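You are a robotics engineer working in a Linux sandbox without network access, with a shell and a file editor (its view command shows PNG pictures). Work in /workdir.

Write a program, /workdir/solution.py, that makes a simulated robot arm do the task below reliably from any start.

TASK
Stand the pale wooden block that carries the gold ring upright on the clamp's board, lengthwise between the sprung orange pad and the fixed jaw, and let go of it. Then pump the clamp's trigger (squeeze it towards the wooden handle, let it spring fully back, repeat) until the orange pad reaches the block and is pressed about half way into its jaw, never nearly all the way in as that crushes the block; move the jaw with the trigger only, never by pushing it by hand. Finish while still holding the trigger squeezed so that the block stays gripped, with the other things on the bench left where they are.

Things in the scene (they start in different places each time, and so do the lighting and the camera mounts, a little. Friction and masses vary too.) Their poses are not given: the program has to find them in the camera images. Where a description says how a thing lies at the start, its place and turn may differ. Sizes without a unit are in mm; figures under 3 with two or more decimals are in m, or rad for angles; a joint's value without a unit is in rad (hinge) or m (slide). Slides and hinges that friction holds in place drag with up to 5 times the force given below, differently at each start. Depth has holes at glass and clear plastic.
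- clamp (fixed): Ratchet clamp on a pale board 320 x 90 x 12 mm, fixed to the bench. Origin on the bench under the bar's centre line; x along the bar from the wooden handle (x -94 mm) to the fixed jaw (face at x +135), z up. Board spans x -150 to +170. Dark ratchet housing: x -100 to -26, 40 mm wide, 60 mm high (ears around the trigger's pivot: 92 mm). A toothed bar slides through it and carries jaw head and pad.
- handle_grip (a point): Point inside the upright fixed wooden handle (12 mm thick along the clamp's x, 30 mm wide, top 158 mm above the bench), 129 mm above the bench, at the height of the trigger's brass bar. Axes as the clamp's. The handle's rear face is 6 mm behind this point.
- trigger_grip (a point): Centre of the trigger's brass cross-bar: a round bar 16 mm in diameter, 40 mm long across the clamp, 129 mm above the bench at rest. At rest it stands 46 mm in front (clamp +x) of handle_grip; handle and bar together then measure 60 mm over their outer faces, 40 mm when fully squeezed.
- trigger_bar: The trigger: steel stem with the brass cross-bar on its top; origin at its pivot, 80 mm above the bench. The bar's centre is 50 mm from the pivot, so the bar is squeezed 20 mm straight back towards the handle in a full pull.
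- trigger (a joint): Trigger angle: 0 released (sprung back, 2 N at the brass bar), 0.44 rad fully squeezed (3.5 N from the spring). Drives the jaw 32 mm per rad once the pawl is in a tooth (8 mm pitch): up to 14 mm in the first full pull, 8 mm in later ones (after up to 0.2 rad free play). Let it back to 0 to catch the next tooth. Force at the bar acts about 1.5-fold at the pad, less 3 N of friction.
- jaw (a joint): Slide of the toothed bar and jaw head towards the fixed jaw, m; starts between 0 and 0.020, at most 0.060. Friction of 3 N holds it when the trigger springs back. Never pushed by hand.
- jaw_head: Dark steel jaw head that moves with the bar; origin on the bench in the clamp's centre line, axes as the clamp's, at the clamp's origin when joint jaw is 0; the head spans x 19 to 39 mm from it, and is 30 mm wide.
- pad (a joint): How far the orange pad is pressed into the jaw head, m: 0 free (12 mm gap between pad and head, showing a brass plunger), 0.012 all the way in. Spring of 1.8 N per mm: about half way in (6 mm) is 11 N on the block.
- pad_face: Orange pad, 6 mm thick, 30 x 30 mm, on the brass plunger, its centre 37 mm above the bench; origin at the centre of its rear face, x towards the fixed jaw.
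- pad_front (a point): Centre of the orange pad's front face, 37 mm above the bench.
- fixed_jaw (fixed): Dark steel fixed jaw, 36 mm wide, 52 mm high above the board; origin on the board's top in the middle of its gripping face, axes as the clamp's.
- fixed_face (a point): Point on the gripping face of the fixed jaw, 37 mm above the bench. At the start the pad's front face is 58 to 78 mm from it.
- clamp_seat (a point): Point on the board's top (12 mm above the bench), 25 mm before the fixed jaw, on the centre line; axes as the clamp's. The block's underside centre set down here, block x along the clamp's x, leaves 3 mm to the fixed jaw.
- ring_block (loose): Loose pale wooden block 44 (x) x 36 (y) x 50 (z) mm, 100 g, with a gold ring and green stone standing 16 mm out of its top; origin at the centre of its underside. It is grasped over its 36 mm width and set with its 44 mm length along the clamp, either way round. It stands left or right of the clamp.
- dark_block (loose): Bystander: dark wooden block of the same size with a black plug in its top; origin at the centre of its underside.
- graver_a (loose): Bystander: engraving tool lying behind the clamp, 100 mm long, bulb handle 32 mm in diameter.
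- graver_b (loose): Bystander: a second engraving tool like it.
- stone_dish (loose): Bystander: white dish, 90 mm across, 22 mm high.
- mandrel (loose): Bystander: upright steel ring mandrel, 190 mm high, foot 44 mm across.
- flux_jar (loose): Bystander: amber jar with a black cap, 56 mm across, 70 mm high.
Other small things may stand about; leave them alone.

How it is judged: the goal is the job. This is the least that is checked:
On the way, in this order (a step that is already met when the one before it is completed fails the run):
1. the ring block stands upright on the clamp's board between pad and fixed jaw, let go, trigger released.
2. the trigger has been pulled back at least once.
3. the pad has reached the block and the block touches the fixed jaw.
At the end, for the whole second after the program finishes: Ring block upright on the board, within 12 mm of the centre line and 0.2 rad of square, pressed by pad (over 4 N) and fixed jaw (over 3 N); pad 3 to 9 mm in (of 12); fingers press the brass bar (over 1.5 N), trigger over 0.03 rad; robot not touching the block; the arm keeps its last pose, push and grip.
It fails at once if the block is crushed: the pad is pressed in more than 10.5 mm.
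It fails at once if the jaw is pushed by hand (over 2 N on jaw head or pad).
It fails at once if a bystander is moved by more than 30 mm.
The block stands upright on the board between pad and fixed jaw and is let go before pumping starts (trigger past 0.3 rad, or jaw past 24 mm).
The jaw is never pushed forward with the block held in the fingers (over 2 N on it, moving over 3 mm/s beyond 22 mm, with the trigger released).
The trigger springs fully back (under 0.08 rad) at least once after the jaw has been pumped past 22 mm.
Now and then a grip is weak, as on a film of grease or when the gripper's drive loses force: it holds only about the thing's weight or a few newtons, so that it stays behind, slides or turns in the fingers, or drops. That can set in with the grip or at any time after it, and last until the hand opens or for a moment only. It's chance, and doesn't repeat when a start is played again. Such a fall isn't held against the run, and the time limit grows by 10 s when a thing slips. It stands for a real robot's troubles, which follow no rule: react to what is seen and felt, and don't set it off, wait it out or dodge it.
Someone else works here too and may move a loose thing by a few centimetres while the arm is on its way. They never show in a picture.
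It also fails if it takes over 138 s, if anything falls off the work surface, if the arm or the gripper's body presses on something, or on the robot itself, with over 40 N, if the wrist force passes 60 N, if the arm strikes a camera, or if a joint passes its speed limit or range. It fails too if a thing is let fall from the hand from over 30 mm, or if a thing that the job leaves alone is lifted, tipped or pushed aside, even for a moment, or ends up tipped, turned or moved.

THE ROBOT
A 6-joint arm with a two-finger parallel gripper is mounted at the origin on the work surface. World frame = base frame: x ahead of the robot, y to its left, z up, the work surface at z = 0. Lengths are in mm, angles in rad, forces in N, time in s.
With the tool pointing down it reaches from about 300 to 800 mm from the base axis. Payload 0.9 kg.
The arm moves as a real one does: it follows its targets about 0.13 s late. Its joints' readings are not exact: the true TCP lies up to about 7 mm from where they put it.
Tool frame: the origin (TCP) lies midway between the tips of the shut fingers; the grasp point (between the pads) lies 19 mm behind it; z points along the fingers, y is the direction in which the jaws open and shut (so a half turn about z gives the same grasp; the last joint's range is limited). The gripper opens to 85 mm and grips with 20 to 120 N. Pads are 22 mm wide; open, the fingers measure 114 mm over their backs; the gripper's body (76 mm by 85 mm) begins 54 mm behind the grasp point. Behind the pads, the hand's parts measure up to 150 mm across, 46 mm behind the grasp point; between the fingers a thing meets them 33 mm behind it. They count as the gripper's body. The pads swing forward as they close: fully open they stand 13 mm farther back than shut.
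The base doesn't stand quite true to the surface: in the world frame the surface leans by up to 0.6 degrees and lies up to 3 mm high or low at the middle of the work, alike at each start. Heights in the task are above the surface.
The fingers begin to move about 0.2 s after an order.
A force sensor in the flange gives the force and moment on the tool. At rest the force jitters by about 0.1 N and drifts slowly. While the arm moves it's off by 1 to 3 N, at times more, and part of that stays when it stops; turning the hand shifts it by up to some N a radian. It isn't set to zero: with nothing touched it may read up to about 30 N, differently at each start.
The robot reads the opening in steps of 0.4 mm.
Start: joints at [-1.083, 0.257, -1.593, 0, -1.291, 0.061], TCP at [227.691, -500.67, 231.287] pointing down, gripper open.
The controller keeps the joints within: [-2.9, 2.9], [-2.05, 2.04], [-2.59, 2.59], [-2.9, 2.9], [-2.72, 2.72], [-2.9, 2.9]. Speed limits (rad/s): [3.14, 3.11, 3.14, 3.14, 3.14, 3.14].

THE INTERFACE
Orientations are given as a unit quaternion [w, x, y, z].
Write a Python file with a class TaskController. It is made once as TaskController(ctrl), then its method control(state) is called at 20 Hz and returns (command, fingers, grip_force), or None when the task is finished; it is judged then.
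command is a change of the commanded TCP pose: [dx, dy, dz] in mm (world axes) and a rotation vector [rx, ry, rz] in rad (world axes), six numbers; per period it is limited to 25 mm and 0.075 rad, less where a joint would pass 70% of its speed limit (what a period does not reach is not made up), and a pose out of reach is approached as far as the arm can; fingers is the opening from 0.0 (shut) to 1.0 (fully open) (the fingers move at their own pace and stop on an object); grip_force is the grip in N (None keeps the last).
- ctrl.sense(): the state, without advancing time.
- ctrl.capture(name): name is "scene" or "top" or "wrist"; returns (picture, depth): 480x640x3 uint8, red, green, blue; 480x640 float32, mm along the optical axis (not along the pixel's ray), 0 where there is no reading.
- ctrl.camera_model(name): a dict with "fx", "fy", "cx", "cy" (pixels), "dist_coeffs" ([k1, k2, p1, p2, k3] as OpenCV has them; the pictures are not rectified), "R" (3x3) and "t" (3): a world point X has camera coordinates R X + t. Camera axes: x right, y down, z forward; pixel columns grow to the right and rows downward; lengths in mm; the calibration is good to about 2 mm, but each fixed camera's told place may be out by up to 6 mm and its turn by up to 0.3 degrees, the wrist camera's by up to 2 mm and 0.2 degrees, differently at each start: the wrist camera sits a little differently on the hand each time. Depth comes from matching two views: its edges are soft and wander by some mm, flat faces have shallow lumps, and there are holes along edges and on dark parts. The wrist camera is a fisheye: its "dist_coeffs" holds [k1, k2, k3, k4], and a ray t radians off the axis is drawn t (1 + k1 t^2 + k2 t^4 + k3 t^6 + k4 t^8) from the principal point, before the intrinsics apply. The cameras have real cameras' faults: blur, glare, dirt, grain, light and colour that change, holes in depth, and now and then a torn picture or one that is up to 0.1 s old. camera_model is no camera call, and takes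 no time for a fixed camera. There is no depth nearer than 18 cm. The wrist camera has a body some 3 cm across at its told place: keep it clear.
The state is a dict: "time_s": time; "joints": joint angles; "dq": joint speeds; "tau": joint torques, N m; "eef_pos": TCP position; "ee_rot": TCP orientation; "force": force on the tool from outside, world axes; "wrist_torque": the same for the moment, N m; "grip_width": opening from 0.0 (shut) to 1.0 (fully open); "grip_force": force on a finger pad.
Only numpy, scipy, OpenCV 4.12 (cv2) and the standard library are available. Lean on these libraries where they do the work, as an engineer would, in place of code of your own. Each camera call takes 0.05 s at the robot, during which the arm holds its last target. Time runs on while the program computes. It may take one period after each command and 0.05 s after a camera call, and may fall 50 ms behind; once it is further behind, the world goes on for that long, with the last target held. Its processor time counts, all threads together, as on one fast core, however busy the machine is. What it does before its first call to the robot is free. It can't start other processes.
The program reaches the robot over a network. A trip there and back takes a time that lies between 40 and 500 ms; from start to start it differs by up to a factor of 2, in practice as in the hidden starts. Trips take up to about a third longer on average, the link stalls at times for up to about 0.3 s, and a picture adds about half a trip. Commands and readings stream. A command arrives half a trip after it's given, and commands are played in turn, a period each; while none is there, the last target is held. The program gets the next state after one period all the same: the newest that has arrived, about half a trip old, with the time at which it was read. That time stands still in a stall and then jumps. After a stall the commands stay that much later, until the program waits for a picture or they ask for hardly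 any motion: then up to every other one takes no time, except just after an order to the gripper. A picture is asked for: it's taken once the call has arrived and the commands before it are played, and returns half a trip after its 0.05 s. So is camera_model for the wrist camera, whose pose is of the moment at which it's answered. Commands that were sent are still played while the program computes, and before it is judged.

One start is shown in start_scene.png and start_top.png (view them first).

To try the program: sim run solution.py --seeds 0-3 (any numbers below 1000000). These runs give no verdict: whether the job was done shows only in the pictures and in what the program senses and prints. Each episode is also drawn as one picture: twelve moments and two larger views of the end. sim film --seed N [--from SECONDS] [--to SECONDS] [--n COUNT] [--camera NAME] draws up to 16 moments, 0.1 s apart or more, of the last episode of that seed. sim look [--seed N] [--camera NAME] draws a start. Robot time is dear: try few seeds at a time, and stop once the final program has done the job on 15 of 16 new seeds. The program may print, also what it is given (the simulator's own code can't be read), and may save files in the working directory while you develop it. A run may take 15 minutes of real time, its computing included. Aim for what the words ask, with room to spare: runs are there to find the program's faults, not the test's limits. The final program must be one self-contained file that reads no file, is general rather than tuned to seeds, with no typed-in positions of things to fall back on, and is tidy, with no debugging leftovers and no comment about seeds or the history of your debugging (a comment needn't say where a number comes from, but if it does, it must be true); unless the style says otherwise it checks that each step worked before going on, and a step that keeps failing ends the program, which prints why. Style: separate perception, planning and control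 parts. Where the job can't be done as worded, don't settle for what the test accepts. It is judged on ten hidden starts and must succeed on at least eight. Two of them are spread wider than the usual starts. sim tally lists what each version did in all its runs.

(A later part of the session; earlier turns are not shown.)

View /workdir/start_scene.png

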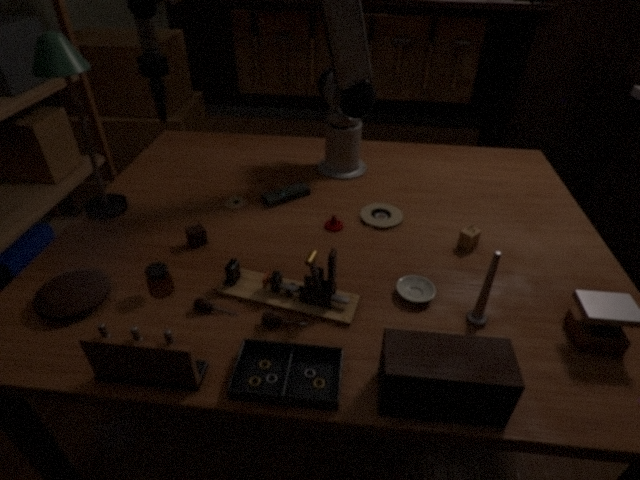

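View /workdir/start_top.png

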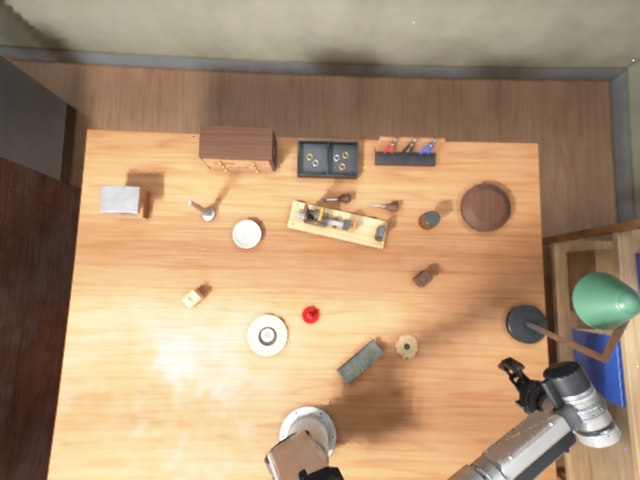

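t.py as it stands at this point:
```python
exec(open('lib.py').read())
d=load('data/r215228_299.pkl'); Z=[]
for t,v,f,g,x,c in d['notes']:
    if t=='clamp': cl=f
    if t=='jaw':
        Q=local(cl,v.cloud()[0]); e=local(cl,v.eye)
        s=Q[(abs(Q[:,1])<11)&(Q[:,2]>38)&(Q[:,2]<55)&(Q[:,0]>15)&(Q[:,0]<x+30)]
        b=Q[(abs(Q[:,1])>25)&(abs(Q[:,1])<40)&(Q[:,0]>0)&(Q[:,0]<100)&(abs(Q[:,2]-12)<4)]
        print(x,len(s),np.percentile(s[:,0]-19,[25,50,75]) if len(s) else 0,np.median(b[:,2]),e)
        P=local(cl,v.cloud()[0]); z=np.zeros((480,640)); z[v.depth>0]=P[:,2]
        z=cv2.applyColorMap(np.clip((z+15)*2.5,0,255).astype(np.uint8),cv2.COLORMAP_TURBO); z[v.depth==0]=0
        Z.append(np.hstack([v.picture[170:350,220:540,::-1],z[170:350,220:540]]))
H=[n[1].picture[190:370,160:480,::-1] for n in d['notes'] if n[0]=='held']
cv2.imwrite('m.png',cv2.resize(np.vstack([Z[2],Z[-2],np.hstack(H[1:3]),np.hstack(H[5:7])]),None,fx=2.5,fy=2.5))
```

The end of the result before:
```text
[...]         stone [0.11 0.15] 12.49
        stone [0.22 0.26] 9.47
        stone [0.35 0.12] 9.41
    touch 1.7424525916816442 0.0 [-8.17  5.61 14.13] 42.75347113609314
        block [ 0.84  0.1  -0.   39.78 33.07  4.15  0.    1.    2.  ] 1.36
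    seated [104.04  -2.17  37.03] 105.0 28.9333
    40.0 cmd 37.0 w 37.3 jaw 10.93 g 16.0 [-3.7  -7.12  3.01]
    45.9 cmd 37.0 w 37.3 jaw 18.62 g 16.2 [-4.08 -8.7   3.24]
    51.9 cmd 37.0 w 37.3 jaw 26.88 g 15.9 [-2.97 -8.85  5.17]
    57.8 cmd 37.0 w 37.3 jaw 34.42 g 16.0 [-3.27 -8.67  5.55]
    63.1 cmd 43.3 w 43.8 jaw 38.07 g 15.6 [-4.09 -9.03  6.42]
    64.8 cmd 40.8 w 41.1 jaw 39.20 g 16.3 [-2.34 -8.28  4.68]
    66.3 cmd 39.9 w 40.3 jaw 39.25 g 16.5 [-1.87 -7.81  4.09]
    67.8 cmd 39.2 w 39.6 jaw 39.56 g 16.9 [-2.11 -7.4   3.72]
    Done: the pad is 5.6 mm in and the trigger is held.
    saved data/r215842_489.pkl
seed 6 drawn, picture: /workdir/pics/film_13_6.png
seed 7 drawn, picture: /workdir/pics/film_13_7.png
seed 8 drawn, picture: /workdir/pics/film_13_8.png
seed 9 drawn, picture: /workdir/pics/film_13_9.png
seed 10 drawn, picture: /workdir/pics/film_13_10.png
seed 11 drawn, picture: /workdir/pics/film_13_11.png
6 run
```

```bash
cd /workdir; cat > t.py <<'E'
exec(open('lib.py').read())
T=[]
for f in ['215782_23','215742_313','215755_286','215842_489']:
    d=load(f'data/r{f}.pkl')
    for t,v,fr,g,x,c in [n for n in d['notes'] if n[0]=='stone'][:8]:
        im=cv2.resize(v.picture[235:325,255:345,::-1],None,fx=2.6,fy=2.6); cv2.putText(im,f'{x} {c}',(2,14),0,.45,(255,0,0),1); T.append(im)
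    T+=[T[0]*0]*(-len(T)%8)
cv2.imwrite('m.png',np.vstack([np.hstack(T[i:i+8]) for i in range(0,len(T),8)]))
E
python3 t.py; grep -A60 'seed 11: ran' out.txt | tail -30
```

View /workdir/m.png

View /workdir/pics/film_13_8.png

```text
        clamp [ 0.61 -0.56  0.  ] 1.47
        gauge [18.35 89.   92.  ] 0.0
    45.9 cmd 37.0 w 37.3 jaw 18.62 g 16.2 [-4.08 -8.7   3.24]
        clamp [ 0.61 -0.61  0.  ] 1.48
        gauge [26.61 82.   82.  ] 0.0
    51.9 cmd 37.0 w 37.3 jaw 26.88 g 15.9 [-2.97 -8.85  5.17]
        clamp [ 0.61 -0.77 -0.  ] 1.45
        gauge [34.15 93.   93.  ] 0.0
    57.8 cmd 37.0 w 37.3 jaw 34.42 g 16.0 [-3.27 -8.67  5.55]
        clamp [ 0.64 -0.77 -0.  ] 1.42
        gauge [37.8 92.  92. ] 0.0
    63.1 cmd 43.3 w 43.8 jaw 38.07 g 15.6 [-4.09 -9.03  6.42]
        clamp [ 0.72 -0.77 -0.  ] 1.42
        gauge [38.93 99.   99.  ] 0.0
    64.8 cmd 40.8 w 41.1 jaw 39.20 g 16.3 [-2.34 -8.28  4.68]
        clamp [ 0.65 -0.81 -0.  ] 1.42
        gauge [38.98 93.   95.  ] 0.0
    66.3 cmd 39.9 w 40.3 jaw 39.25 g 16.5 [-1.87 -7.81  4.09]
        clamp [ 0.79 -0.82 -0.  ] 1.43
        gauge [ 39.28 100.   101.  ] 0.0
    67.8 cmd 39.2 w 39.6 jaw 39.56 g 16.9 [-2.11 -7.4   3.72]
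    Done: the pad is 5.6 mm in and the trigger is held.
    saved data/r215842_489.pkl
seed 6 drawn, picture: /workdir/pics/film_13_6.png
seed 7 drawn, picture: /workdir/pics/film_13_7.png
seed 8 drawn, picture: /workdir/pics/film_13_8.png
seed 9 drawn, picture: /workdir/pics/film_13_9.png
seed 10 drawn, picture: /workdir/pics/film_13_10.png
seed 11 drawn, picture: /workdir/pics/film_13_11.png
6 run
```

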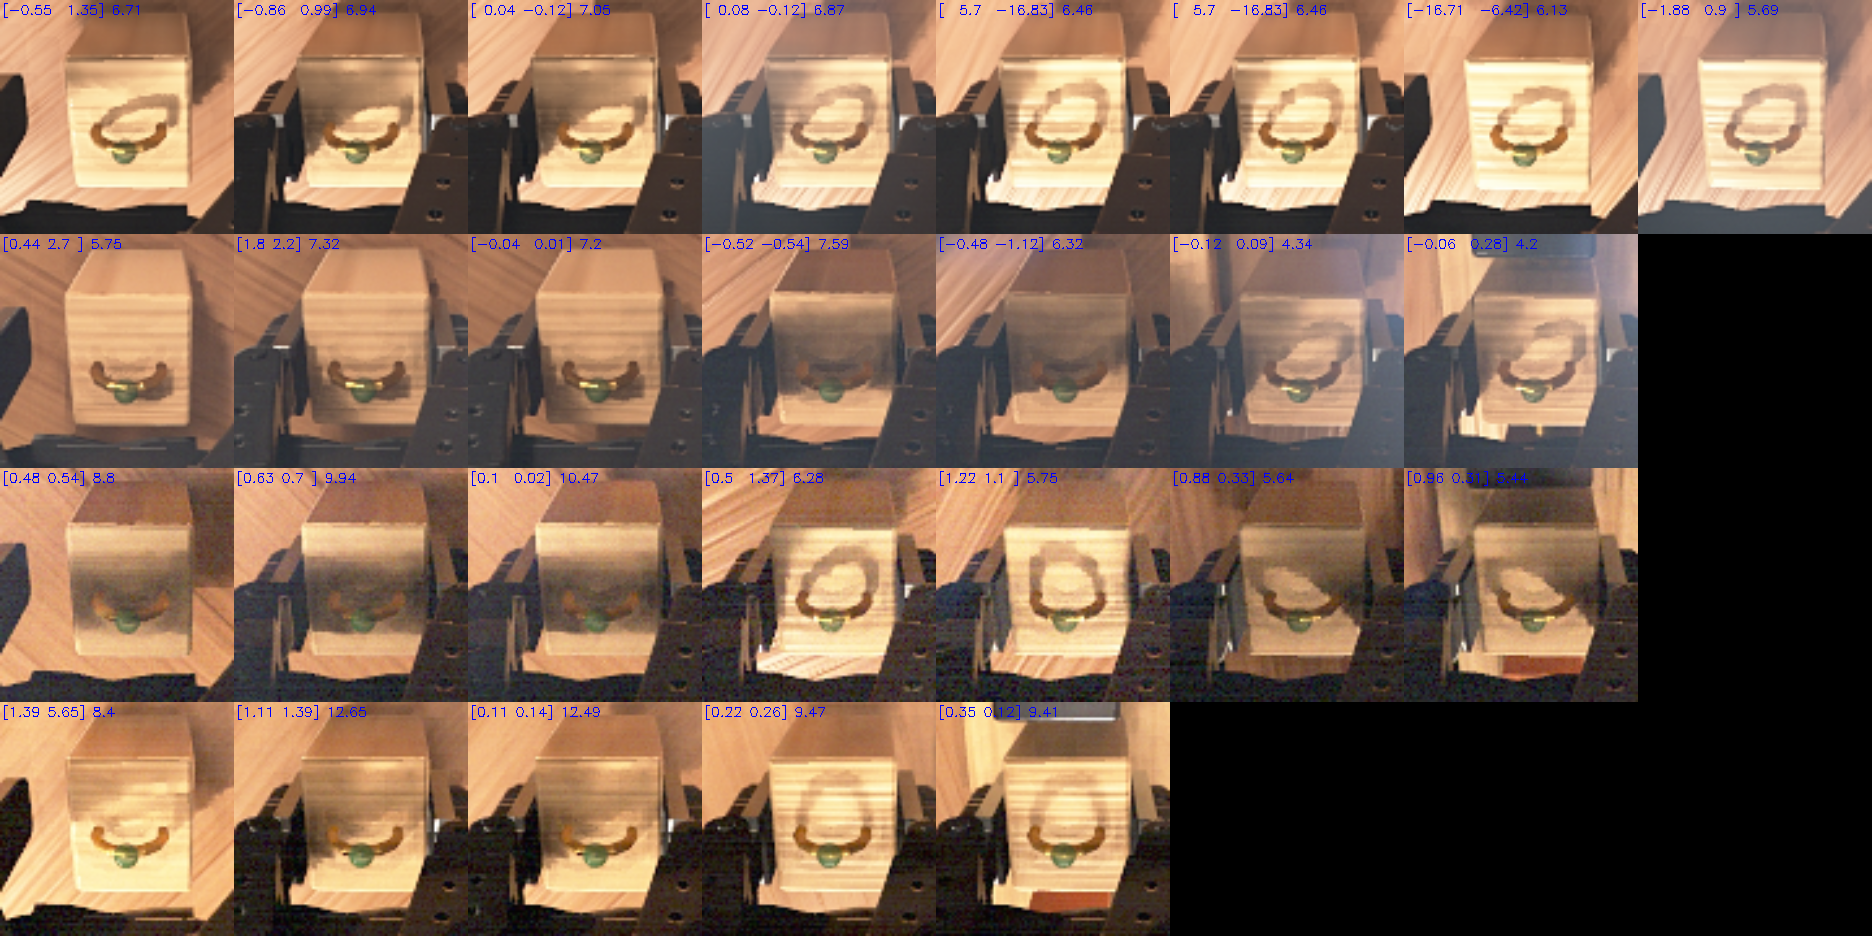

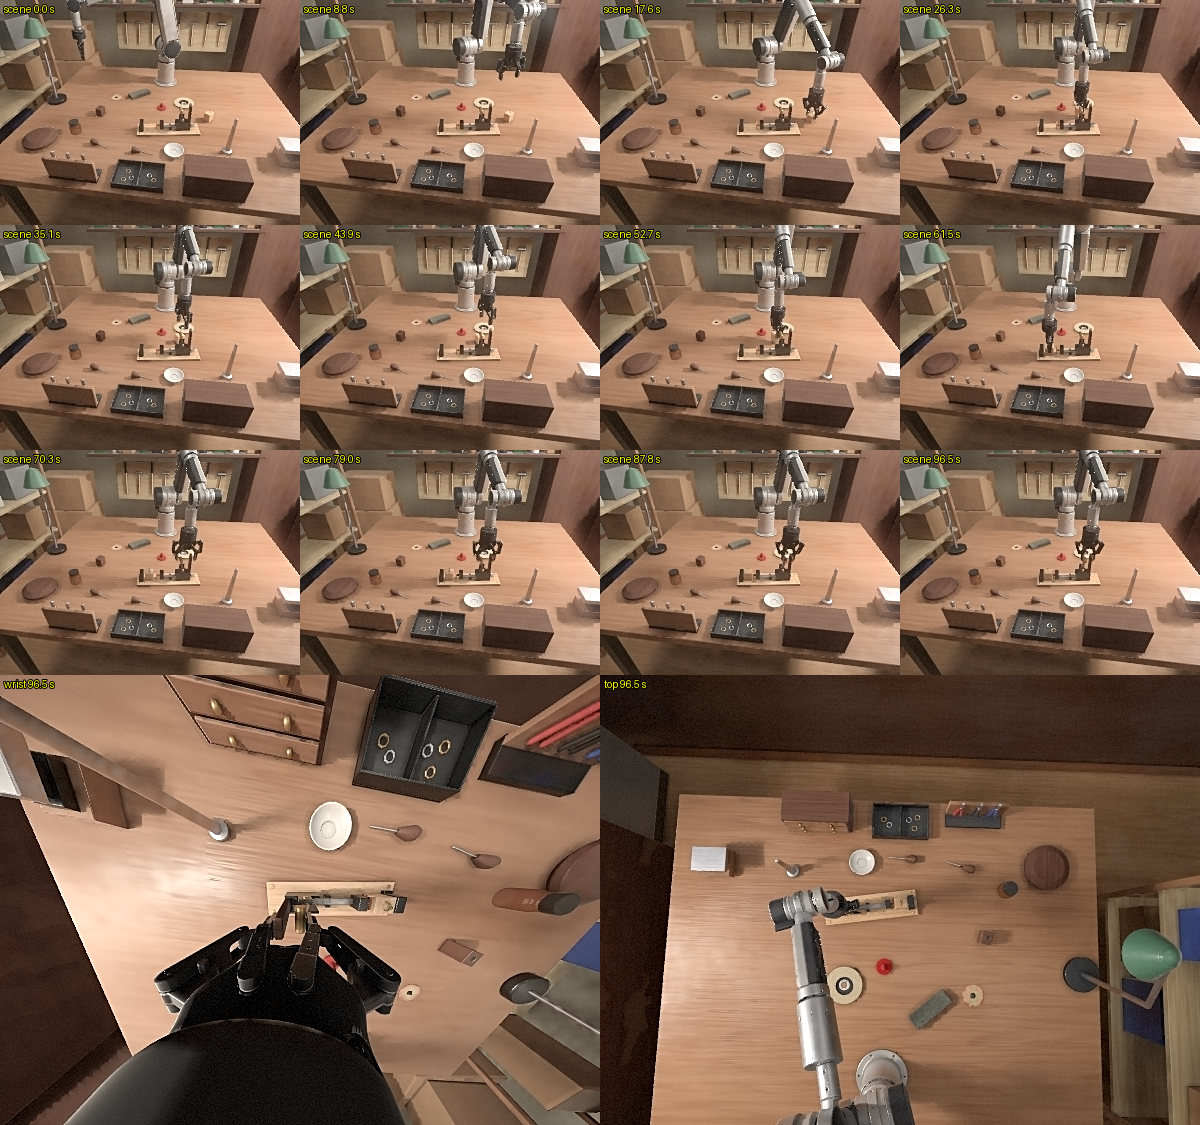

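```bash
cd /workdir; cat > t.py <<'E'
exec(open('lib.py').read())
V=[]
for f in sorted(glob.glob('data/r*.pkl')):
    V+=[n[1] for n in load(f)['notes'] if n[0] in('stone','held')]
def G(a,s): return cv2.GaussianBlur(a,(0,0),s)
def m1(r,g,b): return (g-r)/(g+r+20)*100
def m2(r,g,b): return np.minimum(g-r,g-b)/(g+r+20)*100
def m3(r,g,b): return (g-np.maximum(r,b))
def ring(x,s):
    c=G(x,s); pts=[np.roll(c,(round(8*np.sin(a)),round(8*np.cos(a))),(0,1)) for a in np.arange(8)*np.pi/4]; return c-np.sort(pts,0)[-2]
for name,m in (('m1',m1),('m2',m2),('m3',m3)):
  for fn,F in (('dog',lambda x:G(x,1.8)-G(x,6)),('ring',lambda x:ring(x,1.8))):
    R=[]
    for v in V:
        b=F(m(*v.picture[240:350,250:360].astype(np.float32).transpose(2,0,1))); e=v.project(apply(v.tool,[0,0,-42.]))-[250,240]
        y,x=np.mgrid[:110,:110]; d=np.hypot(x-e[0],y-e[1]); w=(abs(x-e[0])<20)&(abs(y-e[1])<20)
        R.append((b[d<6].max(),b[w&(d>8)].max()))
    R=np.array(R); print(name,fn,len(R),'peak min',np.sort(R[:,0])[:4],'false max',np.sort(R[:,1])[-4:],'ratio',np.sort(R[:,0]/np.maximum(R[:,1],.01))[:4])
E
python3 t.py
```

```text
m1 dog 68 peak min [3.33 3.65 3.96 4.04] false max [5.55 6.06 6.18 7.66] ratio [0.71 0.77 0.92 0.94]
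m1 ring 68 peak min [0.59 0.91 1.64 2.18] false max [5.06 5.58 6.38 7.56] ratio [0.17 0.2  0.33 0.44]
m2 dog 68 peak min [3.33 3.65 3.96 4.05] false max [5.35 5.59 5.66 6.18] ratio [0.71 0.74 0.92 0.94]
m2 ring 68 peak min [0.59 0.91 1.64 2.18] false max [5.04 5.06 5.58 6.38] ratio [0.17 0.2  0.33 0.44]
m3 dog 68 peak min [12.75 14.58 15.24 15.24] false max [17.09 17.61 18.1  21.54] ratio [0.72 0.92 0.93 0.93]
m3 ring 68 peak min [ 7.27 12.06 13.29 13.29] false max [20.6  21.25 21.25 26.19] ratio [0.39 0.51 0.63 0.63]
```

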